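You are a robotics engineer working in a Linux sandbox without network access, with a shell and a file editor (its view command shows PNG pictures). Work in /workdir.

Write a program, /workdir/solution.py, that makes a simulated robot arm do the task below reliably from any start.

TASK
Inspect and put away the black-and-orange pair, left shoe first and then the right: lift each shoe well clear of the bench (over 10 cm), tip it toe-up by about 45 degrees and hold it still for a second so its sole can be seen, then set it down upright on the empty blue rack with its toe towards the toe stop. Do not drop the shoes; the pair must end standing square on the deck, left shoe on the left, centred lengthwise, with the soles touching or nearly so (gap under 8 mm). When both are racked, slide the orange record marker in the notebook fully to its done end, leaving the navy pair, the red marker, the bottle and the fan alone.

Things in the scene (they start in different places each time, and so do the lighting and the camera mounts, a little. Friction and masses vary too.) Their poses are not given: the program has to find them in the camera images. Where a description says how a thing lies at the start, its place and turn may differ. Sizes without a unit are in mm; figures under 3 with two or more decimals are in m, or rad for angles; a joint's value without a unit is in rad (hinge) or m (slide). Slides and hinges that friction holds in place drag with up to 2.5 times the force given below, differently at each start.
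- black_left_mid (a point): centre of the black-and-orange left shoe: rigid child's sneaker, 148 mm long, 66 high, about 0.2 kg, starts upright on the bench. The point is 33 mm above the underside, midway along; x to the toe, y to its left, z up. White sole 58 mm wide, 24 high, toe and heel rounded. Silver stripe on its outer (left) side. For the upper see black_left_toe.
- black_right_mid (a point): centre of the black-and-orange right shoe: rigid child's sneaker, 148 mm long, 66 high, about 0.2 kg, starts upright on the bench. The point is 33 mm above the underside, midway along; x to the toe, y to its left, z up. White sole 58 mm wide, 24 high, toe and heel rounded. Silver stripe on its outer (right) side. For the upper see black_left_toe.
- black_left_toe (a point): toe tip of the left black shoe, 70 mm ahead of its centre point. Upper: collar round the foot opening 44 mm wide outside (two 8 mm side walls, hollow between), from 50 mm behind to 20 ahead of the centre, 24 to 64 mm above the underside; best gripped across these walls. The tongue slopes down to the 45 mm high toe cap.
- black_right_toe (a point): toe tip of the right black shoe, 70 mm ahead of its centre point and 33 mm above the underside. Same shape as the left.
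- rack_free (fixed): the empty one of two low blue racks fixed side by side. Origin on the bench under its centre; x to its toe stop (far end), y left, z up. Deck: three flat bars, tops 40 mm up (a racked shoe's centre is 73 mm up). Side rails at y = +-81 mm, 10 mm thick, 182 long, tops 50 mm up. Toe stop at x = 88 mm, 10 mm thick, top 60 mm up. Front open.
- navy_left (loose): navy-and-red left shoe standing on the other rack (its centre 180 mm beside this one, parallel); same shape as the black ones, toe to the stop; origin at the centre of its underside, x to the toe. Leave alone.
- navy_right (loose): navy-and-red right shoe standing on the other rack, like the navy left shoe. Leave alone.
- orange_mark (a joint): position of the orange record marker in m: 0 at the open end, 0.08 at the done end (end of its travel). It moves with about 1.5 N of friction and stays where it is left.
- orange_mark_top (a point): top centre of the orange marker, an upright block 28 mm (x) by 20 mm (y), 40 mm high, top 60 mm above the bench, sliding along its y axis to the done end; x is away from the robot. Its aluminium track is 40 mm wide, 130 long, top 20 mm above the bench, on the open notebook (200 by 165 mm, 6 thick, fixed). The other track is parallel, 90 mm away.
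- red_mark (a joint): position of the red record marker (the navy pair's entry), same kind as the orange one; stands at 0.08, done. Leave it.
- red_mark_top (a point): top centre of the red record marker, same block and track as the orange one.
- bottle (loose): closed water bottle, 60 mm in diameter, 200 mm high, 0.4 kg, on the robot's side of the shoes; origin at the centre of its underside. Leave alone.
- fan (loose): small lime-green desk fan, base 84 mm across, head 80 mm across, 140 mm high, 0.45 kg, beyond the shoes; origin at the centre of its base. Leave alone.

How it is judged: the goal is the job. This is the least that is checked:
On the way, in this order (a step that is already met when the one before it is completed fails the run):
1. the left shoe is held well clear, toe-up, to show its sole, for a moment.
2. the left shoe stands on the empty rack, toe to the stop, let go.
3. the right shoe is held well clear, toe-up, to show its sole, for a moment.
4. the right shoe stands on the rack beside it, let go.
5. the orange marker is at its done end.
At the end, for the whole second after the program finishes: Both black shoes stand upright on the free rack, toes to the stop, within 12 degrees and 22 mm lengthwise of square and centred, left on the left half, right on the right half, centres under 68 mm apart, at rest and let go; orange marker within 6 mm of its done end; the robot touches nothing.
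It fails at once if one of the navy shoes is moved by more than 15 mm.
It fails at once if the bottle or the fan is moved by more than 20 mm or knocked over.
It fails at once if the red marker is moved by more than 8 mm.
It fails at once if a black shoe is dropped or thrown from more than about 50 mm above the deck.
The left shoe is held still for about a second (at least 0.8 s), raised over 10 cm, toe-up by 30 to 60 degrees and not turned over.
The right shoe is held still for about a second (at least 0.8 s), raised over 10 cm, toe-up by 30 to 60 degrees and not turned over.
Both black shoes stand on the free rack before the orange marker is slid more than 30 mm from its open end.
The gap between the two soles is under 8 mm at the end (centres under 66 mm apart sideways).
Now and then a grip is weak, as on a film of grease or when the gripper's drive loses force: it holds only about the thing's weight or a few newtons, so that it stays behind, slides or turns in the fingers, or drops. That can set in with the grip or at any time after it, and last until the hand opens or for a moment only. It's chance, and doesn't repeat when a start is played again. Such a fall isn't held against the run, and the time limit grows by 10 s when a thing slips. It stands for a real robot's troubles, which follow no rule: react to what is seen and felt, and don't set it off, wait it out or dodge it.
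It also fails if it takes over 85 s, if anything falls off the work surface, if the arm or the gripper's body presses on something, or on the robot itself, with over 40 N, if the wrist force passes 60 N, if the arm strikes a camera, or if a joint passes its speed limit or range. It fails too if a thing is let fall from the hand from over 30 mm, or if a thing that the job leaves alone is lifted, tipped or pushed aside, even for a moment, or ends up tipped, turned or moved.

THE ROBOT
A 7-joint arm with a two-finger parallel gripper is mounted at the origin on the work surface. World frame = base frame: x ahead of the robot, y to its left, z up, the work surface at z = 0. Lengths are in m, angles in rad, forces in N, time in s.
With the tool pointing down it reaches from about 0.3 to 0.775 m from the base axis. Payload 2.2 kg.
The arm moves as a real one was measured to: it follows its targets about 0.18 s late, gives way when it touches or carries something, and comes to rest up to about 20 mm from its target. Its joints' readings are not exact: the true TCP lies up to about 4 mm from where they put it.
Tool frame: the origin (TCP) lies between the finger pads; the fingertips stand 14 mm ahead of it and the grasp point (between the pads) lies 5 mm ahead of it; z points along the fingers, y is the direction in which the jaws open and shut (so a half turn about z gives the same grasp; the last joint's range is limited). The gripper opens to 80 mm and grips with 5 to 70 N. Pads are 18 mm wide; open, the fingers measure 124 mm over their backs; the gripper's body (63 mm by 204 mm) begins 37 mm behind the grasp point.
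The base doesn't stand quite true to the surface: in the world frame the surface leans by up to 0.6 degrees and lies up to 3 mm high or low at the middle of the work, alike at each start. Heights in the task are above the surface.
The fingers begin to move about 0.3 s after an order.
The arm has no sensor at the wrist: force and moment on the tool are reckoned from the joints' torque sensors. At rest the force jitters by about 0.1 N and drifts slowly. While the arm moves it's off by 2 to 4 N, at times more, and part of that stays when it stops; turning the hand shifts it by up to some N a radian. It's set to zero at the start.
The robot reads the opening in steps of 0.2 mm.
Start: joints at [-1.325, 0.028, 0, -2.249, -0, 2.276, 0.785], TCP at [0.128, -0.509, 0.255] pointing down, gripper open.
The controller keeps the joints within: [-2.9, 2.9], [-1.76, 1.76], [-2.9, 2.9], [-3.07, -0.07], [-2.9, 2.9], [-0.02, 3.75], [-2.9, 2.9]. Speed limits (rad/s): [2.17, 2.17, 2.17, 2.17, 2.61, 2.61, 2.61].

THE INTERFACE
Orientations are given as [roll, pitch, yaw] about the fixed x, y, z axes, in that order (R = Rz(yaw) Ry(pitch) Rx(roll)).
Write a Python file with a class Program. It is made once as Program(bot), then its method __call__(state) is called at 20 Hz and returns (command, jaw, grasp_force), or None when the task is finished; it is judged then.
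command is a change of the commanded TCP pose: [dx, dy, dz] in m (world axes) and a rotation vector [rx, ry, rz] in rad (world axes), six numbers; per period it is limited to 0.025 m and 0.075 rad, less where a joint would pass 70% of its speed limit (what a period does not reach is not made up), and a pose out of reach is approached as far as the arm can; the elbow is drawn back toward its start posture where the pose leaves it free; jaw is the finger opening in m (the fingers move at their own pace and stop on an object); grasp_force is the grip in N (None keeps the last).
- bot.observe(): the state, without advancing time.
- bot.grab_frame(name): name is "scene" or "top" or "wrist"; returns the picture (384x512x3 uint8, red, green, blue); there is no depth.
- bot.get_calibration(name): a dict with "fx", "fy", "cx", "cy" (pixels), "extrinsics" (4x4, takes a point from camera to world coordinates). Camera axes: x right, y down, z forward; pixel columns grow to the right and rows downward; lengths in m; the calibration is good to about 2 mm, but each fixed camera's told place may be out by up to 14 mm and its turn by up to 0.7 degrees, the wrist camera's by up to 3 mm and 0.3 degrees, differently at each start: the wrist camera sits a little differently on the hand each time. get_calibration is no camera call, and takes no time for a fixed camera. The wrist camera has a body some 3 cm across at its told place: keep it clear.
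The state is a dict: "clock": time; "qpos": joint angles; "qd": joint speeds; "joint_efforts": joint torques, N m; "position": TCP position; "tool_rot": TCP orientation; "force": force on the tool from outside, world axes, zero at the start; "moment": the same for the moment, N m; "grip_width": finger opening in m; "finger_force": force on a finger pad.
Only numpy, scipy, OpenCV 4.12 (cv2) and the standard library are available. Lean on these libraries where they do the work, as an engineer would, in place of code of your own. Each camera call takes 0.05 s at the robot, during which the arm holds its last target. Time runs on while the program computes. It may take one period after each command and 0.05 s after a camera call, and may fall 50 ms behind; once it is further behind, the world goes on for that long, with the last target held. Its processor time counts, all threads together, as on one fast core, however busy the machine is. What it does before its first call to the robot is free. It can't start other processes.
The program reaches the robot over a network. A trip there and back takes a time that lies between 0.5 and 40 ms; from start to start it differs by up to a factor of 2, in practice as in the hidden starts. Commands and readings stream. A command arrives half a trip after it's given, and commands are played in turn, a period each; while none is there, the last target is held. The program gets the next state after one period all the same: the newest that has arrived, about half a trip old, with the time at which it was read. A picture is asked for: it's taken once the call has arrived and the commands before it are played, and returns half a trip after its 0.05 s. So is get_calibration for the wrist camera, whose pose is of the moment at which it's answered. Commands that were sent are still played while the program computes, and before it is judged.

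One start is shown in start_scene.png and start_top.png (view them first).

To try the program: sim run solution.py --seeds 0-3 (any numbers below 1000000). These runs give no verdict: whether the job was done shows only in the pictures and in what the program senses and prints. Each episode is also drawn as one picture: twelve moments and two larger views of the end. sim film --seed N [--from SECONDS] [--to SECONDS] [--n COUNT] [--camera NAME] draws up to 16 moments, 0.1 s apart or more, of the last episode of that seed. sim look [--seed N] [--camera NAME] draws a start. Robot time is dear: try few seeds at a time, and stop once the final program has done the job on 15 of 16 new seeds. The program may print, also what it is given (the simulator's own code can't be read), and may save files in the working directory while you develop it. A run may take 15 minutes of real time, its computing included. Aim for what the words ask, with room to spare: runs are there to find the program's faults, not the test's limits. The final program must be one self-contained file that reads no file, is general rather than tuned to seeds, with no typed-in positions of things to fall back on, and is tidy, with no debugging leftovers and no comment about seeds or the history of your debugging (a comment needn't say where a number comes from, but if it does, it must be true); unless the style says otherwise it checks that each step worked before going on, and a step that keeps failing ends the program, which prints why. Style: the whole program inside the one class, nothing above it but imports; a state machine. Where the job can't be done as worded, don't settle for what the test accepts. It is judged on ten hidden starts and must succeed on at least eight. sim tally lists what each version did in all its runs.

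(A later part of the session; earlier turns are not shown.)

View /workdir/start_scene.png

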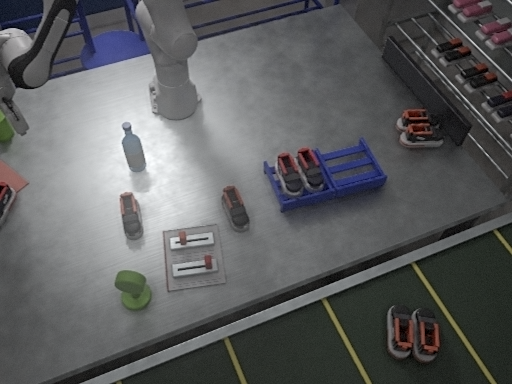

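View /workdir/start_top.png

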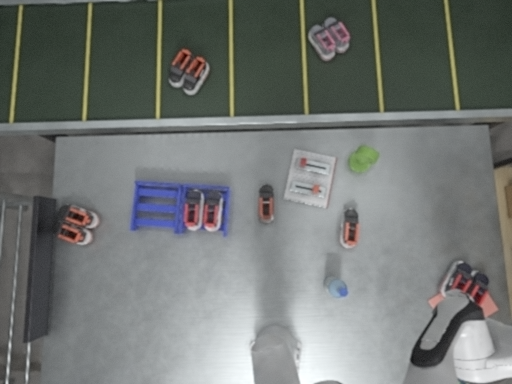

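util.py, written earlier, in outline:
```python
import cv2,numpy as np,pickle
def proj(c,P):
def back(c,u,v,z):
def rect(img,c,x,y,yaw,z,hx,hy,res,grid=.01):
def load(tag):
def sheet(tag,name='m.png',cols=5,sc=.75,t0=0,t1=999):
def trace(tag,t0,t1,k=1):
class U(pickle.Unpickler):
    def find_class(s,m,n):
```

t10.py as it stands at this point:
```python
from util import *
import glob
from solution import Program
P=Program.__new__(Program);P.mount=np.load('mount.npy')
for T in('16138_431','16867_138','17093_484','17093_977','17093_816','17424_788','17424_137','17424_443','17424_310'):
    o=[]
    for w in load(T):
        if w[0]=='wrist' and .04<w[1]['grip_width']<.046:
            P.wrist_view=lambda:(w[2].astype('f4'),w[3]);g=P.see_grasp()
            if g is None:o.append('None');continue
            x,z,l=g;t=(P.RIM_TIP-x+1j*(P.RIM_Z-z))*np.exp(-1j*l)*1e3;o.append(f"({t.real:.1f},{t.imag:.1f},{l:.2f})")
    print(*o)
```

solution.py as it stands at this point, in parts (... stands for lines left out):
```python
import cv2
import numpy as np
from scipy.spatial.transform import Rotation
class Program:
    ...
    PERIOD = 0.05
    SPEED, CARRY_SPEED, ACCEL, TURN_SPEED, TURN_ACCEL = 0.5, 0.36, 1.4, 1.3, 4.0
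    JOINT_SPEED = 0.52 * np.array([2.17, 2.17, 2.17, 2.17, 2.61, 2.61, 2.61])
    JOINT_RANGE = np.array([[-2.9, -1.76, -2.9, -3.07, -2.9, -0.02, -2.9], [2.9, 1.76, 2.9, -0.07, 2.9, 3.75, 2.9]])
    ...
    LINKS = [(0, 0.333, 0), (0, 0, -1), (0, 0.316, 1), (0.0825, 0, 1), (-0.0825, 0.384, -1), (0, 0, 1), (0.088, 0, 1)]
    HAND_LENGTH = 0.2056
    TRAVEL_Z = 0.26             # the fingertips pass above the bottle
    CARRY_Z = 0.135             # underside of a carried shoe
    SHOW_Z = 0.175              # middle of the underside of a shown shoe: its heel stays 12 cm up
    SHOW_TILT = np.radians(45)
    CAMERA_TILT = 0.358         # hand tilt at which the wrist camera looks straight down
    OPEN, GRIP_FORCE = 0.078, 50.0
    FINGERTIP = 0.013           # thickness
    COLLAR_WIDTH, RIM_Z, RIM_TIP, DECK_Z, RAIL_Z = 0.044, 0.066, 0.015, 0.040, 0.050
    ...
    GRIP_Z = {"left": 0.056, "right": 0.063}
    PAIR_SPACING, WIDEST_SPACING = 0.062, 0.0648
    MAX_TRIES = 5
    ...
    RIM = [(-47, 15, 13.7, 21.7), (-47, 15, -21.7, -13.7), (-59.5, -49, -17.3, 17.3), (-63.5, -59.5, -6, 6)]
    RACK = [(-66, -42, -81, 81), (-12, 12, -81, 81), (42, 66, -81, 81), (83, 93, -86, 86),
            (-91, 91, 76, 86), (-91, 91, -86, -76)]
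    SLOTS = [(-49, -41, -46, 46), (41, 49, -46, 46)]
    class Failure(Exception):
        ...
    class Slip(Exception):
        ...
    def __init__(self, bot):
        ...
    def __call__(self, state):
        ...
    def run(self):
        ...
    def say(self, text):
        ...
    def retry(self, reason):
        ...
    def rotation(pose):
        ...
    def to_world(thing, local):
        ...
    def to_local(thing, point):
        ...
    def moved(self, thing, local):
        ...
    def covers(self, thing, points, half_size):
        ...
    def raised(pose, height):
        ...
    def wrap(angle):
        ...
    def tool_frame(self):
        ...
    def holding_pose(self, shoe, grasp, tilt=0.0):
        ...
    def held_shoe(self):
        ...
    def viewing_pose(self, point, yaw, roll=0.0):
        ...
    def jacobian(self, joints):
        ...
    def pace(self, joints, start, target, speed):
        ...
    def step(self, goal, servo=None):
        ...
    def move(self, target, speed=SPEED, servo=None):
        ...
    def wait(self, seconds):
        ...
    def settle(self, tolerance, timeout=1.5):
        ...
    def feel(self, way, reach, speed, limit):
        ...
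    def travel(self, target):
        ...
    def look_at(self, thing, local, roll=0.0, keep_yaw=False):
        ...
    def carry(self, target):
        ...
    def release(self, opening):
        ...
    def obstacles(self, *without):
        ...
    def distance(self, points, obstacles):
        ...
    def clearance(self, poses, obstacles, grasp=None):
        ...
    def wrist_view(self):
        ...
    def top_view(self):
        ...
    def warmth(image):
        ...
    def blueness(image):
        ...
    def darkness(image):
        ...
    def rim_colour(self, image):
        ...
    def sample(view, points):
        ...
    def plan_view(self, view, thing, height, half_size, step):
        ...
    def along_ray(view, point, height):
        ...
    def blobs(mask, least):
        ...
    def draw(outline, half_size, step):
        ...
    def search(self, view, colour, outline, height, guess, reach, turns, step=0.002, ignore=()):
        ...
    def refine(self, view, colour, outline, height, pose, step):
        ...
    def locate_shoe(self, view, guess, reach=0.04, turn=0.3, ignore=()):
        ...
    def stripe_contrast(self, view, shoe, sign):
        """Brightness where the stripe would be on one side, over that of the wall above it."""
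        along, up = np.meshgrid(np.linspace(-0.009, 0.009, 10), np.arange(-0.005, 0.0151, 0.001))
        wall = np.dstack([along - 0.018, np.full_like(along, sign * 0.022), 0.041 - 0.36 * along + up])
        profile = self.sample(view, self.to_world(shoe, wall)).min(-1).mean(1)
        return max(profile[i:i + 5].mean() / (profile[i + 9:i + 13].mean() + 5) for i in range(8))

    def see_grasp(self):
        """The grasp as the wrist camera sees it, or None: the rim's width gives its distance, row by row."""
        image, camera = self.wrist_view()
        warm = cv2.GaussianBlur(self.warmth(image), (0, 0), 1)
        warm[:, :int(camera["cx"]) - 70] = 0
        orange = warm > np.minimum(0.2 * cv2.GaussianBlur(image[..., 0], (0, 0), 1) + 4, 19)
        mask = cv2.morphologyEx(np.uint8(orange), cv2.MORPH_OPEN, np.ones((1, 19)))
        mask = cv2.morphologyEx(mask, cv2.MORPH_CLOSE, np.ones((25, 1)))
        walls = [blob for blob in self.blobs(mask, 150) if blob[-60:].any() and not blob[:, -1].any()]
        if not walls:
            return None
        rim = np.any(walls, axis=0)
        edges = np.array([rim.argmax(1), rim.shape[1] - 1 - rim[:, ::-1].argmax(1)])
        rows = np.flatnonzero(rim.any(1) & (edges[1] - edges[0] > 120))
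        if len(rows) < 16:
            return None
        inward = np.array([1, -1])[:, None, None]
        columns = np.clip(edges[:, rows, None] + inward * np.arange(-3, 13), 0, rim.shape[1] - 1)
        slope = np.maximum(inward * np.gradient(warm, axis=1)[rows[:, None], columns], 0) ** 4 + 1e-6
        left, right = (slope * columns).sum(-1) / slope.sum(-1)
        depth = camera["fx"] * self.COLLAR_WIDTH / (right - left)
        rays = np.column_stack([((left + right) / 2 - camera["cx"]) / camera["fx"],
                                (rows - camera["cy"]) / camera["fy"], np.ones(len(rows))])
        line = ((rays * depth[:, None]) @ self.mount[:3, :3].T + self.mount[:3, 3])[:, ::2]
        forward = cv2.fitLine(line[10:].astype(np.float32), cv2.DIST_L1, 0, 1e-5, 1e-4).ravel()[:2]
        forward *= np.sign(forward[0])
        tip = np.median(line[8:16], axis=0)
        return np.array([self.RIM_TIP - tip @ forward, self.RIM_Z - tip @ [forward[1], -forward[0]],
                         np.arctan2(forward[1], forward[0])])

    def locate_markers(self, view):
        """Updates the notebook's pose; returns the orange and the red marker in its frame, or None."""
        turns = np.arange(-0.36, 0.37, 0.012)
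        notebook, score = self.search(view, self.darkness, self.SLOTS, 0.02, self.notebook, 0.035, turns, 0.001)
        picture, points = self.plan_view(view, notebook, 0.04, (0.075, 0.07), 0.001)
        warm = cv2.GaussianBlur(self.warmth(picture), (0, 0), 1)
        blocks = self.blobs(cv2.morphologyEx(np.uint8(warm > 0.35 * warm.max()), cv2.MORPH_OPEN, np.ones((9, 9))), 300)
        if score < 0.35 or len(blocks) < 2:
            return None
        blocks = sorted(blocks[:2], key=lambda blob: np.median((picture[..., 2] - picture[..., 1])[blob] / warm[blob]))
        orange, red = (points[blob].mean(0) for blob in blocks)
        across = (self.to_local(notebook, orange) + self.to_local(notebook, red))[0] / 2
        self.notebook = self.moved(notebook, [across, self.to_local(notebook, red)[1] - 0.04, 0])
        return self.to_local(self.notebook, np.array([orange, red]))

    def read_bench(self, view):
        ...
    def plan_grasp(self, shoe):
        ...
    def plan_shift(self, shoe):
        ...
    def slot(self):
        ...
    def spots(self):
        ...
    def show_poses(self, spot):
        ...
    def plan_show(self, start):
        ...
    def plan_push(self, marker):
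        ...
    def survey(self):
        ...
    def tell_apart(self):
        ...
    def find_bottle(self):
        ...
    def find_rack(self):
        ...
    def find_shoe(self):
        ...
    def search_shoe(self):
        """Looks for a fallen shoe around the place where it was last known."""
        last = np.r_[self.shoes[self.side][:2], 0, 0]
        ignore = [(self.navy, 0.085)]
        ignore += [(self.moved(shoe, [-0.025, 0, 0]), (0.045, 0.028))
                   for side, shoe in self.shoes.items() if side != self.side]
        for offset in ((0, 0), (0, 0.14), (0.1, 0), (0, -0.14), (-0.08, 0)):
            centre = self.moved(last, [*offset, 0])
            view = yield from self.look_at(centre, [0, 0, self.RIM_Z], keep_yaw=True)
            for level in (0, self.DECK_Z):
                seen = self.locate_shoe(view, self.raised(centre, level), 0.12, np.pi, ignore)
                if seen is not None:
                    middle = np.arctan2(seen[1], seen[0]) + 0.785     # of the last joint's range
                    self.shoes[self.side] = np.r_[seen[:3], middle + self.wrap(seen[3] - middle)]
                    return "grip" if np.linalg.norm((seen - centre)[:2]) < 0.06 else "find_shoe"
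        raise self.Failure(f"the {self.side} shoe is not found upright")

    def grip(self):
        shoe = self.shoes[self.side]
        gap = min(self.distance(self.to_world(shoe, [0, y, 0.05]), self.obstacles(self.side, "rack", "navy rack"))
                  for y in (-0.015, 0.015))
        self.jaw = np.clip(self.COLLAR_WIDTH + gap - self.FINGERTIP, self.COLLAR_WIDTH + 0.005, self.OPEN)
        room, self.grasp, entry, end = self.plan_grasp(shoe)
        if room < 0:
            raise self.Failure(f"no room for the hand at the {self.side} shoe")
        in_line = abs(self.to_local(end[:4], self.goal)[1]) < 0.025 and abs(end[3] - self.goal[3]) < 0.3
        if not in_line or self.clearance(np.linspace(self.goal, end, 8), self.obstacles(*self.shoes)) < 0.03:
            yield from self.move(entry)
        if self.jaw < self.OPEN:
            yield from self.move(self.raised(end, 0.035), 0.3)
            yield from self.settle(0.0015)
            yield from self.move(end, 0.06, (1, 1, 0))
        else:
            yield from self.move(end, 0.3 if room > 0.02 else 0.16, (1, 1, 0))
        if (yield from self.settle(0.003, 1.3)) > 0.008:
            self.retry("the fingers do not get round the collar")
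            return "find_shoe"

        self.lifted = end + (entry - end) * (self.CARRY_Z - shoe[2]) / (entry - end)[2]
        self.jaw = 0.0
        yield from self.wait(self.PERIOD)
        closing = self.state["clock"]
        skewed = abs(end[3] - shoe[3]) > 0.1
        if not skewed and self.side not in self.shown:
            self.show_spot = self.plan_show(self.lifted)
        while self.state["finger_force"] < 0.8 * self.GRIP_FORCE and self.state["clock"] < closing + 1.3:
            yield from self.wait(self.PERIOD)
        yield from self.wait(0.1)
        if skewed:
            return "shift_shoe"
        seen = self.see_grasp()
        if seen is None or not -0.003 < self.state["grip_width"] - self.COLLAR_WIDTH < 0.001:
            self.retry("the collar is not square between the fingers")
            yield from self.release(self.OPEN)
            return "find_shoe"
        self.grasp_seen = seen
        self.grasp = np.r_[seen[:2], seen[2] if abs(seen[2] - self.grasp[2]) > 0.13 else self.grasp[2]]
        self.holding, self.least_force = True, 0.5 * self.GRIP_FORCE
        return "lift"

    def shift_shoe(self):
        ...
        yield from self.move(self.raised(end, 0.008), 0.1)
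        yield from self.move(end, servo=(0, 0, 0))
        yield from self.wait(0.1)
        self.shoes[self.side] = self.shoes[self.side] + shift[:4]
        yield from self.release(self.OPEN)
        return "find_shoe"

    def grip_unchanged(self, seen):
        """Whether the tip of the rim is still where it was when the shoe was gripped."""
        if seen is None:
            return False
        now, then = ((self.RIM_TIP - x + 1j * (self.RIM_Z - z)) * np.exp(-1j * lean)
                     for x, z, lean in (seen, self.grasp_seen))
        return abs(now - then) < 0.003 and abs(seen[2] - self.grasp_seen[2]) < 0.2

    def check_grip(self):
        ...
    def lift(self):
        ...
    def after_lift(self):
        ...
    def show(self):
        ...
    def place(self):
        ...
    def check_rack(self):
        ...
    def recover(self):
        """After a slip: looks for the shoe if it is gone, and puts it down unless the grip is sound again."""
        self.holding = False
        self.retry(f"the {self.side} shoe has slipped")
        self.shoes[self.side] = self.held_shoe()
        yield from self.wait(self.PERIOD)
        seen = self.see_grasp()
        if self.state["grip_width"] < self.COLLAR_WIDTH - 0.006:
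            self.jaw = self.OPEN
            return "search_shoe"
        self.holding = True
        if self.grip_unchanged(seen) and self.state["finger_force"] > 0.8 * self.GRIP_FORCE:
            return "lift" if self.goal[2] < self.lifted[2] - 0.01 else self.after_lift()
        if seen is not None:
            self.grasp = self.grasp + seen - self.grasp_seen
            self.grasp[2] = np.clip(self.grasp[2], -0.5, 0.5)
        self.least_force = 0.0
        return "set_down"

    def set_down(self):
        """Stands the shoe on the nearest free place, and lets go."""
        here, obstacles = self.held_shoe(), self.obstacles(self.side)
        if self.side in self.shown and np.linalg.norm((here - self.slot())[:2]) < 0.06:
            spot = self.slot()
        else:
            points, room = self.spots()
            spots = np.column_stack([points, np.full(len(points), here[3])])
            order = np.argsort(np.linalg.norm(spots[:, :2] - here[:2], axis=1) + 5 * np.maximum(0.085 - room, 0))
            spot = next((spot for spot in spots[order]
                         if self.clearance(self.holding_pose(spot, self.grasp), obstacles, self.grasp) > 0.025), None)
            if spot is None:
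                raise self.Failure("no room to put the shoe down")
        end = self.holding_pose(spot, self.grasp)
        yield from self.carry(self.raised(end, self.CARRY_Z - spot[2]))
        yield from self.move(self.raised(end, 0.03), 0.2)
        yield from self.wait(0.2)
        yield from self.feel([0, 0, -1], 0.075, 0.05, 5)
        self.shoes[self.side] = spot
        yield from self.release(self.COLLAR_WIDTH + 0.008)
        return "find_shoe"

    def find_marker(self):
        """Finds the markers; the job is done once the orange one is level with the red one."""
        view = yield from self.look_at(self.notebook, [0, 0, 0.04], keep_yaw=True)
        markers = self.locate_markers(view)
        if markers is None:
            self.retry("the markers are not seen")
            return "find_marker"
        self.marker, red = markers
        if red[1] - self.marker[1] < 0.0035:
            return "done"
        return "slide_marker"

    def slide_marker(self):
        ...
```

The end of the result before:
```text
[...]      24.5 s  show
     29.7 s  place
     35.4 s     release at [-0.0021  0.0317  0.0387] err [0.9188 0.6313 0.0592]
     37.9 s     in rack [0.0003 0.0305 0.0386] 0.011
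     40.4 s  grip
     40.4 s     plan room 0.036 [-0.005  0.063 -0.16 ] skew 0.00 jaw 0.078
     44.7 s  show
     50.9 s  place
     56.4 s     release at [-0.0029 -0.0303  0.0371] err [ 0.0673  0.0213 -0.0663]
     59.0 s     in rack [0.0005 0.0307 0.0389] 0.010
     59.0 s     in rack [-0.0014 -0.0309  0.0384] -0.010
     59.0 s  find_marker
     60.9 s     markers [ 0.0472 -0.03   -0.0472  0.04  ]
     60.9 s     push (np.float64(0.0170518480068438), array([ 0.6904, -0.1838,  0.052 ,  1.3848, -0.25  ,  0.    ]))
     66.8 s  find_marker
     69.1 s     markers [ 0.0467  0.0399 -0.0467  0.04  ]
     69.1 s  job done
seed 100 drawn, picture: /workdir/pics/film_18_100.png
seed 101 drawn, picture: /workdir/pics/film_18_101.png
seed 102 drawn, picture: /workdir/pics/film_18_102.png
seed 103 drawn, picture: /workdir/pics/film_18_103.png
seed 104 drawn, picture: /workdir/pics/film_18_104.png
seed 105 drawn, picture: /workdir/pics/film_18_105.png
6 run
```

```bash
cd /workdir; grep -A22 "TAG 17624_441" last.log | grep grasp; grep "grasp" last.log | sed -n 1,16p; python3 -c "
from util import *
o=[]
for T,ts in(('17624_441',(12.3,14.2,15.8)),('17728_471',(14.1,15.1,15.2)),('17623_916',(32.4,41.5,46.5))):
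    W=[r for r in load(T) if r[0]=='wrist'];o.append(np.hstack([min(W,key=lambda r:abs(r[1]['clock']-t))[2][:,:,::-1] for t in ts]))
cv2.imwrite('m.png',np.vstack(o));trace('17623_916',41.5,45,2);trace('17624_185',30.6,31.9)"
```

View /workdir/m.png

```text
     12.2 s     grasp [-0.0078  0.0562  0.0005] w 0.0438 f 50
     13.2 s     grasp [-0.0079  0.0563 -0.0017] w 0.0438 f 50
     14.2 s     grasp [-0.008   0.0564  0.0016] w 0.0438 f 50
     15.8 s     grasp [-0.0034  0.0829 -1.1319] w 0.0438 f 50
     15.9 s     grasp [-0.0031  0.0832 -1.1459] w 0.0438 f 50
     12.4 s     grasp [-0.0047  0.0552 -0.0087] w 0.0438 f 50
     13.4 s     grasp [-0.0048  0.055  -0.0034] w 0.0438 f 50
     14.3 s     grasp [-0.0047  0.0551  0.0072] w 0.0438 f 50
     15.9 s     grasp [-0.005   0.0553 -0.0007] w 0.0438 f 50
     17.1 s     grasp [-0.005   0.0553 -0.0008] w 0.0438 f 50
     18.2 s     grasp [-0.0048  0.0551  0.0021] w 0.0438 f 50
     21.1 s     grasp [-0.0046  0.0551 -0.0117] w 0.0438 f 50
     32.4 s     grasp [-0.0025  0.0662 -0.3047] w 0.0436 f 50
     33.4 s     grasp [-0.0025  0.0664 -0.3165] w 0.0436 f 50
     34.8 s     grasp [-0.0034  0.0651 -0.2227] w 0.0436 f 50
     36.5 s     grasp [-0.0033  0.0653 -0.2295] w 0.0436 f 50
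     37.6 s     grasp [-0.0033  0.0653 -0.2306] w 0.0436 f 50
     38.8 s     grasp [-0.0031  0.0652 -0.2295] w 0.0436 f 50
     41.0 s     grasp [-0.003   0.0665 -0.3146] w 0.0436 f 50
     11.2 s     grasp [-0.0094  0.0558 -0.0146] w 0.0438 f 50
     12.2 s     grasp [-0.0095  0.0559 -0.0108] w 0.0438 f 50
41.50 [0.5011 0.2006 0.1994] [-1.5 -0.9 -1.6] [ 1.4  3.1 -2.1] w43.6 f49.9
41.60 [0.5011 0.2006 0.1994] [-0.8 -0.3 -1.6] [ 1.3  3.4 -1.8] w43.6 f49.9
41.70 [0.5011 0.2006 0.1994] [-0.4 -0.3 -1.8] [ 1.2  3.3 -1.2] w43.6 f49.9
41.80 [0.5011 0.2006 0.1994] [ 0.2 -0.3 -1.9] [ 0.9  3.6 -1.5] w43.6 f49.9
41.90 [0.5011 0.2006 0.1976] [ 0.8 -0.2  0. ] [ 1.2  3.9 -1.3] w43.6 f49.9
42.00 [0.5011 0.2006 0.1923] [1.3 0.1 5.5] [ 1.   3.9 -1.4] w43.6 f49.9
42.10 [0.5011 0.2006 0.184 ] [ 1.1  0.3 13.2] [ 1.   4.  -0.9] w43.6 f49.9
42.20 [0.5011 0.2006 0.1735] [ 0.5  0.3 21.2] [2.1 4.6 0.4] w43.6 f49.9
42.30 [0.5011 0.2006 0.1619] [-0.8 -0.1 27.5] [2.2 4.9 0.9] w43.6 f49.9
42.40 [0.5011 0.2006 0.1503] [-0.9 -0.1 30.9] [ 1.   4.5 -0.2] w43.6 f49.9
42.50 [0.5011 0.2006 0.1399] [ 0.3  0.4 30.6] [ 0.3  3.9 -0.9] w43.6 f49.9
42.60 [0.5011 0.2006 0.1316] [ 1.7  1.1 26.7] [ 2.1  3.6 -1.6] w43.6 f49.9
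42.70 [0.5011 0.2006 0.1263] [ 2.6  1.7 20.1] [ 2.7  3.3 -2. ] w43.6 f49.9
42.80 [0.5011 0.2006 0.1244] [ 2.9  2.  11.6] [ 2.1  3.2 -1.2] w43.6 f49.9
42.90 [0.5011 0.2006 0.1214] [2.8 1.9 7.2] [ 2.5  2.6 -0.4] w43.6 f49.9
43.00 [0.5011 0.2006 0.1184] [2.6 1.5 6.3] [ 2.9  2.6 -1.1] w43.6 f49.9
43.10 [0.5011 0.2006 0.1154] [2.5 1.4 7.5] [ 2.8  2.4 -1. ] w43.6 f49.9
43.20 [0.5011 0.2006 0.1124] [2.1 1.3 9.2] [ 3.1  2.1 -0.6] w43.6 f49.9
43.30 [0.5011 0.2006 0.1094] [ 1.4  1.2 10.3] [ 2.9  2.4 -0.3] w43.6 f49.9
43.40 [0.5011 0.2006 0.1064] [ 0.7  1.1 10.7] [2.6 2.4 0.1] w43.6 f49.9
43.50 [0.5011 0.2006 0.1034] [ 0.2  1.  10.7] [2.7 2.7 0.1] w43.6 f49.9
43.60 [0.5011 0.2006 0.1033] [-0.   0.8  8.1] [0.5 1.9 5.4] w43.6 f49.9
43.70 [0.5011 0.2006 0.11  ] [0.5 0.9 1.3] [0.8 2.  4.7] w43.6 f49.9
43.80 [0.5011 0.2006 0.1114] [ 0.7  0.9 -0.1] [0.8 2.  4.6] w43.6 f49.9
43.90 [0.5011 0.2006 0.1114] [0.8 0.8 0.2] [2.  2.3 2.7] w43.6 f49.9
44.00 [0.5011 0.2006 0.1114] [0.9 0.7 0.3] [1.7 2.4 2.3] w43.6 f49.9
44.10 [0.5011 0.2006 0.1114] [0.9 0.8 0.2] [1.5 2.2 2.7] w43.6 f49.9
44.20 [0.5011 0.2006 0.1114] [0.9 0.7 0.2] [1.8 1.6 1.7] w47.0 f0.3
44.30 [0.5011 0.2006 0.1178] [ 1.   0.3 -6.3] [1.9 1.9 1.2] w47.9 f0.0
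44.40 [0.5011 0.2006 0.136 ] [  1.    0.3 -24.4] [1.8 1.8 1.3] w47.9 f0.2
44.50 [0.5011 0.2006 0.1627] [  1.6   0.4 -49.9] [ 1.6  1.9 -0.2] w47.9 f0.2
44.60 [0.5011 0.2006 0.1935] [  2.3   0.5 -72.8] [ 1.8  1.4 -2.5] w47.9 f0.0
44.70 [0.5011 0.2006 0.2228] [  2.9   0.7 -82.9] [ 2.3  2.6 -1.4] w47.9 f0.0
44.80 [0.5011 0.2006 0.2458] [  4.    0.9 -76.2] [ 2.9  2.8 -1. ] w47.9 f0.0
44.90 [0.5011 0.2006 0.2584] [  4.7   0.9 -54.6] [2.7 4.7 0.6] w47.9 f0.0
45.00 [0.5007 0.2008 0.26  ] [  4.5   0.3 -25.2] [3.  5.7 0.5] w47.9 f0.0
30.62 [ 0.4679 -0.0125  0.0621] [ 1.8 -0.4 -0.2] [-4.1 -3.  -1.2] w68.8 f0.0
30.67 [ 0.4679 -0.0125  0.0621] [ 1.8 -0.4 -0.3] [-4.  -3.  -1.1] w64.0 f0.0
30.72 [ 0.4679 -0.0125  0.0621] [ 1.8 -0.5 -0.3] [-4.  -3.1 -1.3] w59.0 f0.0
30.77 [ 0.4679 -0.0125  0.0621] [ 1.8 -0.5 -0.3] [-4.  -3.2 -1. ] w54.0 f0.0
30.82 [ 0.4679 -0.0125  0.0621] [ 1.8 -0.6 -0.4] [-4.1 -3.  -1. ] w49.0 f0.0
30.87 [ 0.4679 -0.0125  0.0621] [ 1.8 -0.4 -0.4] [-4.4 -4.3 -0.5] w44.0 f3.6
30.92 [ 0.4679 -0.0125  0.0621] [ 1.8 -0.4 -0.4] [-4.1 -3.1 -1. ] w43.6 f50.0
30.97 [ 0.4679 -0.0125  0.0621] [ 1.8 -0.5 -0.4] [-4.2 -3.1 -1.2] w43.6 f50.0
31.02 [ 0.4679 -0.0125  0.0631] [ 1.8 -0.5 -1.4] [-4.3 -3.  -1.2] w43.6 f50.0
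31.12 [ 0.4679 -0.0125  0.0631] [ 1.8 -0.8 -1.3] [-4.1 -3.1 -1. ] w44.0 f5.9
31.18 [ 0.468  -0.0126  0.0648] [ 1.7 -0.8 -2.9] [-3.8 -3.1 -1.4] w44.0 f4.2
31.29 [ 0.4683 -0.0129  0.0699] [ 1.4 -0.5 -8. ] [-3.9 -3.  -1.4] w44.0 f4.0
31.34 [ 0.4687 -0.0133  0.078 ] [  0.9  -0.  -16.1] [-3.9 -3.  -1.4] w44.0 f4.0
31.39 [ 0.4694 -0.0139  0.0888] [  0.3   0.5 -26.9] [-4.  -2.9 -1.9] w44.0 f4.0
31.44 [ 0.4701 -0.0145  0.1017] [ -0.2   1.1 -39.4] [-4.6 -3.1 -2.6] w44.0 f4.0
31.49 [ 0.471  -0.0153  0.1161] [ -0.2   1.8 -52.4] [-5.6 -2.4 -2.9] w44.0 f4.0
31.54 [ 0.4719 -0.0161  0.1313] [  0.3   2.6 -64.6] [-5.1 -3.  -2.5] w44.0 f4.0
31.59 [ 0.4728 -0.0169  0.1465] [  0.9   3.6 -74.7] [-5.2 -4.1 -3.2] w43.8 f4.0
31.64 [ 0.4728 -0.0169  0.1465] [  2.3   3.7 -67.2] [-3.8 -3.7 -3.6] w37.9 f0.0
31.69 [ 0.4728 -0.0169  0.1481] [  3.8   3.7 -58.6] [-4.1 -3.7 -2.2] w27.9 f0.0
31.81 [ 0.4728 -0.0169  0.153 ] [  7.1   3.2 -32.4] [-3.7 -3.9  0.4] w5.7 f0.0
31.86 [ 0.4728 -0.0169  0.1608] [  8.3   2.9 -28.1] [-3.3 -4.6  1.4] w2.0 f0.0
```

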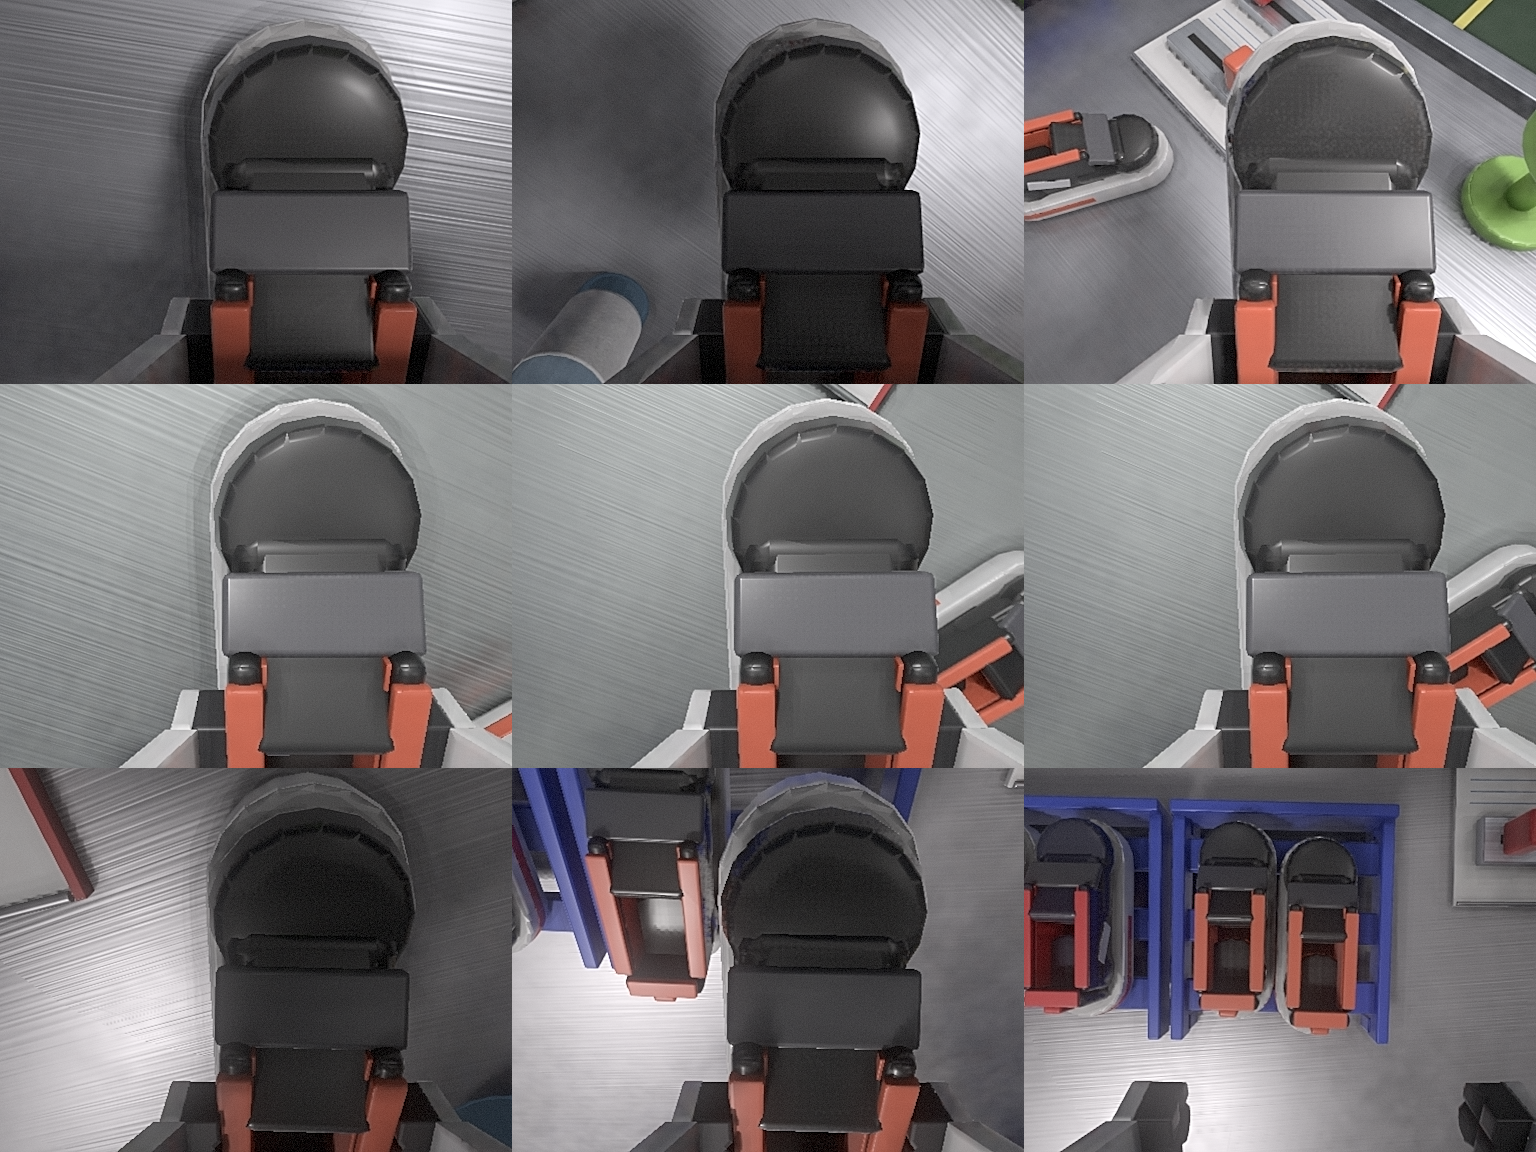

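```bash
cd /workdir; python3 - <<'E'
exec(open('ed.py').read())
between("    def see_grasp","    def locate_markers",'''    def see_rim(self):
        """A wrist picture of the held shoe, as its warmth and a mask of the rim's two bars."""
        image, _ = self.wrist_view()
        warm, red = (cv2.GaussianBlur(layer, (0, 0), 1) for layer in (self.warmth(image), image[..., 0]))
        orange = warm > np.maximum(np.minimum(0.2 * red + 4, 19), 0.35 * cv2.dilate(warm, np.ones((9, 9))))
        orange[:, :int(self.lens["cx"]) - 70] = False
        return warm, cv2.morphologyEx(np.uint8(orange), cv2.MORPH_OPEN, np.ones((11, 19)))

    def measure_grasp(self, rim):
        """The grasp and a picture column through each bar, or None: the rim's width gives its distance, row by row."""
        warm, mask = rim
        bars = np.any([blob for blob in self.blobs(mask, 150) if blob[-50:].any() and not blob[:, -1].any()]
                      + [mask < 0], axis=0)
        edges = np.array([bars.argmax(1), bars.shape[1] - 1 - bars[:, ::-1].argmax(1)])
        rows = np.flatnonzero(bars.any(1) & (edges[1] - edges[0] > 120))
        if len(rows) < 16:
            return None
        inward = np.array([1, -1])[:, None, None]
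        columns = np.clip(edges[:, rows, None] + inward * np.arange(-3, 9), 0, bars.shape[1] - 1)
        slope = np.maximum(inward * np.gradient(warm, axis=1)[rows[:, None], columns], 0) ** 4 + 1e-6
        left, right = (slope * columns).sum(-1) / slope.sum(-1)
        depth = self.lens["fx"] * self.COLLAR_WIDTH / (right - left)
        rays = np.column_stack([((left + right) / 2 - self.lens["cx"]) / self.lens["fx"],
                                (rows - self.lens["cy"]) / self.lens["fy"], np.ones(len(rows))])
        line = ((rays * depth[:, None]) @ self.mount[:3, :3].T + self.mount[:3, 3])[:, ::2]
        forward = cv2.fitLine(line[10:].astype(np.float32), cv2.DIST_L1, 0, 1e-5, 1e-4).ravel()[:2]
        forward *= np.sign(forward[0])
        tip = np.median(line[8:16], axis=0)
        grasp = [self.RIM_TIP - tip @ forward, self.RIM_Z - tip @ [forward[1], -forward[0]],
                 np.arctan2(forward[1], forward[0])]
        return np.array(grasp), (int(np.median(left[8:16])) + 15, int(np.median(right[8:16])) - 16)

    def rim_tips(self, rim):
        """The picture row at which each bar begins; it shifts some 3 rows for each millimetre of slip."""
        below = int(self.lens["cy"])
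        return np.array([below + rim[1][below:, column].argmax() for column in self.rim_columns])

''')
between("    def grip_unchanged","    def lift",'''    def grip_unchanged(self, rim):
        return np.abs(self.rim_tips(rim) - self.rim_rows).min() <= 8

    def check_grip(self):
        if not self.grip_unchanged(self.see_rim()):
            raise self.Slip("the shoe has moved in the fingers")

''')
between('''        seen = self.see_grasp()
        if seen is None or not -0.003''','''        self.holding, self.least_force = True''','''        rim = self.see_rim()
        measured = self.measure_grasp(rim)
        if measured is None or not -0.003 < self.state["grip_width"] - self.COLLAR_WIDTH < 0.001:
            self.retry("the collar is not square between the fingers")
            yield from self.release(self.OPEN)
            return "find_shoe"
        seen, self.rim_columns = measured
        self.rim_rows, self.picked_from = self.rim_tips(rim), shoe
        if abs(seen[2] - self.grasp[2]) > 0.25:
            self.grasp = seen
        else:
            self.grasp[:2] += np.clip(seen[:2] - self.grasp[:2], -0.007, 0.007)
''')
rep('''        seen = self.see_grasp()
        if self.state["grip_width"] <''','''        rim = self.see_rim()
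        if self.state["grip_width"] <''')
rep("self.grip_unchanged(seen) and","self.grip_unchanged(rim) and")
rep('''        if seen is not None:
            self.grasp = self.grasp + seen - self.grasp_seen
            self.grasp[2] = np.clip(self.grasp[2], -0.5, 0.5)
''','''        measured = None if self.grip_unchanged(rim) else self.measure_grasp(rim)
        if measured is not None:
            self.grasp = np.clip(measured[0], [-0.03, 0.045, -0.4], [0.02, 0.08, 0.8])
''')
between("    def set_down","    def find_marker",'''    def set_down(self):
        """Stands the shoe on the nearest free place, and lets go."""
        here, obstacles = self.held_shoe(), self.obstacles(self.side)
        spot = self.picked_from
        if self.side in self.shown and np.linalg.norm((here - self.slot())[:2]) < 0.06:
            spot = self.slot()
        elif np.linalg.norm((here - spot)[:2]) > 0.03 or abs(here[3] - spot[3]) > 0.2:
            points, room = self.spots()
            spots = np.column_stack([points, np.full(len(points), here[3])])
            order = np.argsort(np.linalg.norm(points[:, :2] - here[:2], axis=1) + 5 * np.maximum(0.085 - room, 0))
            spot = next((spot for spot in spots[order]
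                         if self.clearance(self.holding_pose(spot, self.grasp), obstacles, self.grasp) > 0.025), None)
            if spot is None:
                raise self.Failure("no room to put the shoe down")
        end = self.holding_pose(spot, self.grasp)
        low = self.raised(end, np.clip(self.goal[2] - end[2], 0, 0.03))
        if self.clearance(np.linspace(self.goal, low, 10), obstacles, self.grasp) < 0.02 and self.goal[2] > low[2] + 0.05:
            yield from self.carry(self.raised(end, self.CARRY_Z - spot[2]))
        yield from self.move(low, 0.25, (1, 1, 0))
        yield from self.wait(0.2)
        if low[2] > end[2] + 0.005:
            yield from self.feel([0, 0, -1], 0.075, 0.04, 5)
        self.shoes[self.side] = spot
        yield from self.release(self.COLLAR_WIDTH + 0.006)
        return "find_shoe"

''')
save()
w=open('wrap.txt').read()
w=w.replace('''    def see_grasp(s):
        p = super().see_grasp(); s.say(f"   grasp {p} w {s.state['grip_width']:.4f} f {s.state['finger_force']:.0f}"); return p
''','''    def measure_grasp(s, r):
        p = super().measure_grasp(r); s.say(f"   measured {p and p[0]} w {s.state['grip_width']:.4f} f {s.state['finger_force']:.0f}"); return p
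    def grip_unchanged(s, r):
        d = s.rim_tips(r) - s.rim_rows
        if abs(d).max() > 3: s.say(f"   tips {d}")
        return super().grip_unchanged(r)
''')
open('wrap.txt','w').write(w)
E
cat > t10.py <<'E'
from util import *
import glob
from solution import Program
P=Program.__new__(Program);P.mount=np.load('mount.npy')
for f in sorted(glob.glob('d/1*.pk')):
    o=[];ref=False
    for w in load(f[2:-3]):
        if w[0]=='wrist':
            if not .043<w[1]['grip_width']<.045: ref=False;continue
            P.lens=w[3];P.wrist_view=lambda:(w[2].astype('f4'),w[3]);rim=P.see_rim();g=P.measure_grasp(rim)
            if not ref:
                P.rim_columns=g[1];P.rim_rows=P.rim_tips(rim);ref=True;o.append(f"\n   {g[0]} {P.rim_rows}")
            else:o.append(f"{P.rim_tips(rim)-P.rim_rows}{'N' if g is None else round(g[0][2].item(),2)}")
    print(f,*o)
E
python3 t10.py
```

```text
d/16138_431.pk 
   [-0.0047  0.0537 -0.0062] [322 322] [0 0]0.0 [-1  0]-0.01 [-1  0]-0.01 [0 0]-0.02 [-1  0]-0.01 
   [-0.0114  0.0522  0.0106] [297 299] [-1  0]0.01 [-1  0]-0.0 [-1  0]-0.0 [-1  0]-0.0 [1 2]-0.01
d/16867_138.pk 
   [-0.0046  0.058  -0.0222] [308 310] [0 0]-0.02 [0 0]-0.02 [0 0]-0.01 [0 0]-0.01 [0 0]-0.02 [0 0]-0.02
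d/17093_245.pk
d/17093_484.pk 
   [-0.0116  0.0528 -0.0158] [299 299] [0 0]-0.01 [0 0]-0.01 [ 0 -1]-0.01 [ 0 -1]-0.01 [ 0 -1]-0.01 [0 0]-0.02 
   [-0.0055  0.0656 -0.0547] [287 287] [0 0]-0.05 [0 0]-0.06 [ 0 -1]-0.06 [ 0 -1]-0.06 [0 0]-0.06 [0 0]-0.04
d/17093_816.pk 
   [-0.0085  0.0559 -0.2917] [327 337] [ 1 -9]-0.28 [ 1 -9]-0.27 [ -5 -14]-0.26 [ -5 -14]-0.25 
   [-0.0007  0.0573 -0.064 ] [329 330] [-1  0]-0.05 [-1  0]-0.05 [-1 -1]-0.05 [-1 -1]-0.05 [-1  0]-0.04 [-1  0]-0.05 
   [-0.0048  0.0645 -0.062 ] [292 293] [0 0]-0.06 [-2 -3]-0.03 
   [-0.0114  0.0659  0.0123] [261 261] [0 0]0.01 [0 0]0.01 [0 0]-0.0 [0 0]-0.0 [0 0]0.02 [1 1]-0.02
d/17093_977.pk 
   [ 0.007   0.0585 -0.0068] [348 348] 
   [0.0094 0.0569 0.0151] [360 360] [0 0]0.01 [1 0]-0.03 [1 0]-0.0 [1 0]0.02 [1 0]0.03 [0 0]-0.03 
   [-0.0072  0.0617 -0.0141] [285 289] [0 0]-0.01 [0 0]-0.01 [0 0]0.0 [0 0]0.0 [0 0]-0.01 [0 0]-0.02
d/17424_137.pk 
   [-0.0188  0.0551  0.0073] [257 259] [0 0]0.01 [0 0]0.01 [0 0]0.02 [0 0]0.02 [0 0]0.01 [0 0]0.01 
   [-0.0047  0.0637 -0.055 ] [295 295] [0 0]-0.05 [0 0]-0.06 [-1  0]-0.06 [-1  0]-0.06 [-1  0]-0.06 [-1  0]-0.05
d/17424_310.pk 
   [-0.0047  0.0542  0.0034] [319 319] [1 1]-0.01 [0 0]-0.01 [0 0]-0.02 [0 0]-0.02 [0 1]-0.01 [0 1]0.01 [0 1]0.01
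d/17424_443.pk 
   [-0.006   0.0571 -0.0344] [309 309] [0 0]-0.03 [2 0]-0.01 [-1 -1]-0.03 [ 0 -1]-0.03 [1 0]-0.03 [0 0]-0.03 
   [-0.0009  0.0644  0.0628] [297 300] [0 0]0.05 [1 0]0.04 [ 0 -1]0.07 [ 0 -1]0.07 [ 1 -1]0.06 [ 0 -1]0.07
d/17424_788.pk 
   [-0.0059  0.0576 -0.035 ] [307 308] [0 0]-0.03 [0 0]-0.03 [-1  0]-0.02 [-1  0]-0.02 [-1  0]-0.03 [0 0]-0.03 
   [-0.003   0.0635 -0.0624] [302 302] [0 0]-0.06 [0 0]-0.07 [0 0]-0.07 [0 0]-0.06 [0 0]-0.07 [0 0]-0.06
d/17623_916.pk 
   [-0.0047  0.0552 -0.0086] [317 317] [0 0]-0.0 [-1  0]0.01 [-1  0]-0.0 [-1  0]-0.0 [-1  0]0.0 [2 1]-0.01 
   [-0.0025  0.0657 -0.2727] [308 310] [0 0]-0.28 [-3 -1]-0.22 [-3 -1]-0.23 [-3 -1]-0.23 [-3 -1]-0.22 [0 0]-0.29
d/17624_185.pk 
   [-0.0092  0.0557 -0.0144] [298 299] [0 0]-0.01 [0 0]-0.01 [-1  0]-0.01 [-1  0]-0.01 [0 0]-0.01 [-1  0]-0.01 
   [-0.0039  0.0649 -0.0686] [293 296] [ 2 -1]-0.05 
   [-0.0042  0.0642 -0.0625] [296 295] [0 0]-0.06 [0 1]-0.07 [-1  0]-0.07 [-1  0]-0.07 [0 1]-0.08 [-1  0]-0.05
d/17624_322.pk 
   [-0.0085  0.0559 -0.0215] [302 302] [0 0]-0.0 [-1  0]-0.01 [-2  0]-0.01 [-2  0]-0.0 [-1  0]-0.01 [0 0]0.0 
   [-0.0066  0.0606 -0.0231] [295 295] [-1  0]-0.02 [-1  0]-0.02 [-1 -1]-0.03 [-1  0]-0.03 [-1  0]-0.02 [0 0]-0.01
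d/17624_441.pk 
   [-0.0076  0.0562  0.0006] [301 302] [0 0]-0.0 [0 0]0.0 [-1 -1]0.01 [-1 -1]-1.03 
   [-0.0118  0.0552  0.0042] [286 288] [0 0]0.0 [0 0]0.01 [-1  0]0.01 [-1  0]0.01 [0 0]0.01 [0 0]-0.0 
   [-0.001   0.0648 -0.0662] [303 305] [0 0]-0.07 [2 1]-0.07 [0 0]-0.06 [0 0]-0.07 [1 1]-0.07 [0 0]-0.07
d/17720_428.pk 
   [-0.01    0.0538  0.0013] [298 301] [0 0]0.0 [ 0 -1]-0.01 [-1 -3]-0.0 [-1 -3]-0.0 [ 0 -2]-0.01 [ 0 -2]-0.01 
   [-0.0005  0.0637 -0.0514] [309 309] [0 0]-0.05 [1 1]-0.04 [0 0]-0.08 [0 0]-0.08 [1 1]-0.06 [0 1]-0.06
d/17728_471.pk 
   [-0.0086  0.0559 -0.0076] [300 299] [0 0]-0.62 [0 0]-0.01 
   [-0.0071  0.0551 -0.0141] [309 308] [ 0 -1]-0.01 [-1 -1]-0.01 [ 0 -1]-0.01 [ 0 -1]-0.01 [-1 -1]-0.01 [-1 -1]-0.01 
   [-0.0033  0.0648 -0.219 ] [303 308] [ 0 -1]-0.22 [ 0 -1]-0.23 [-1 -2]-0.24 [-1 -2]-0.24 [-1 -1]-0.23 [-1 -1]-0.22
```

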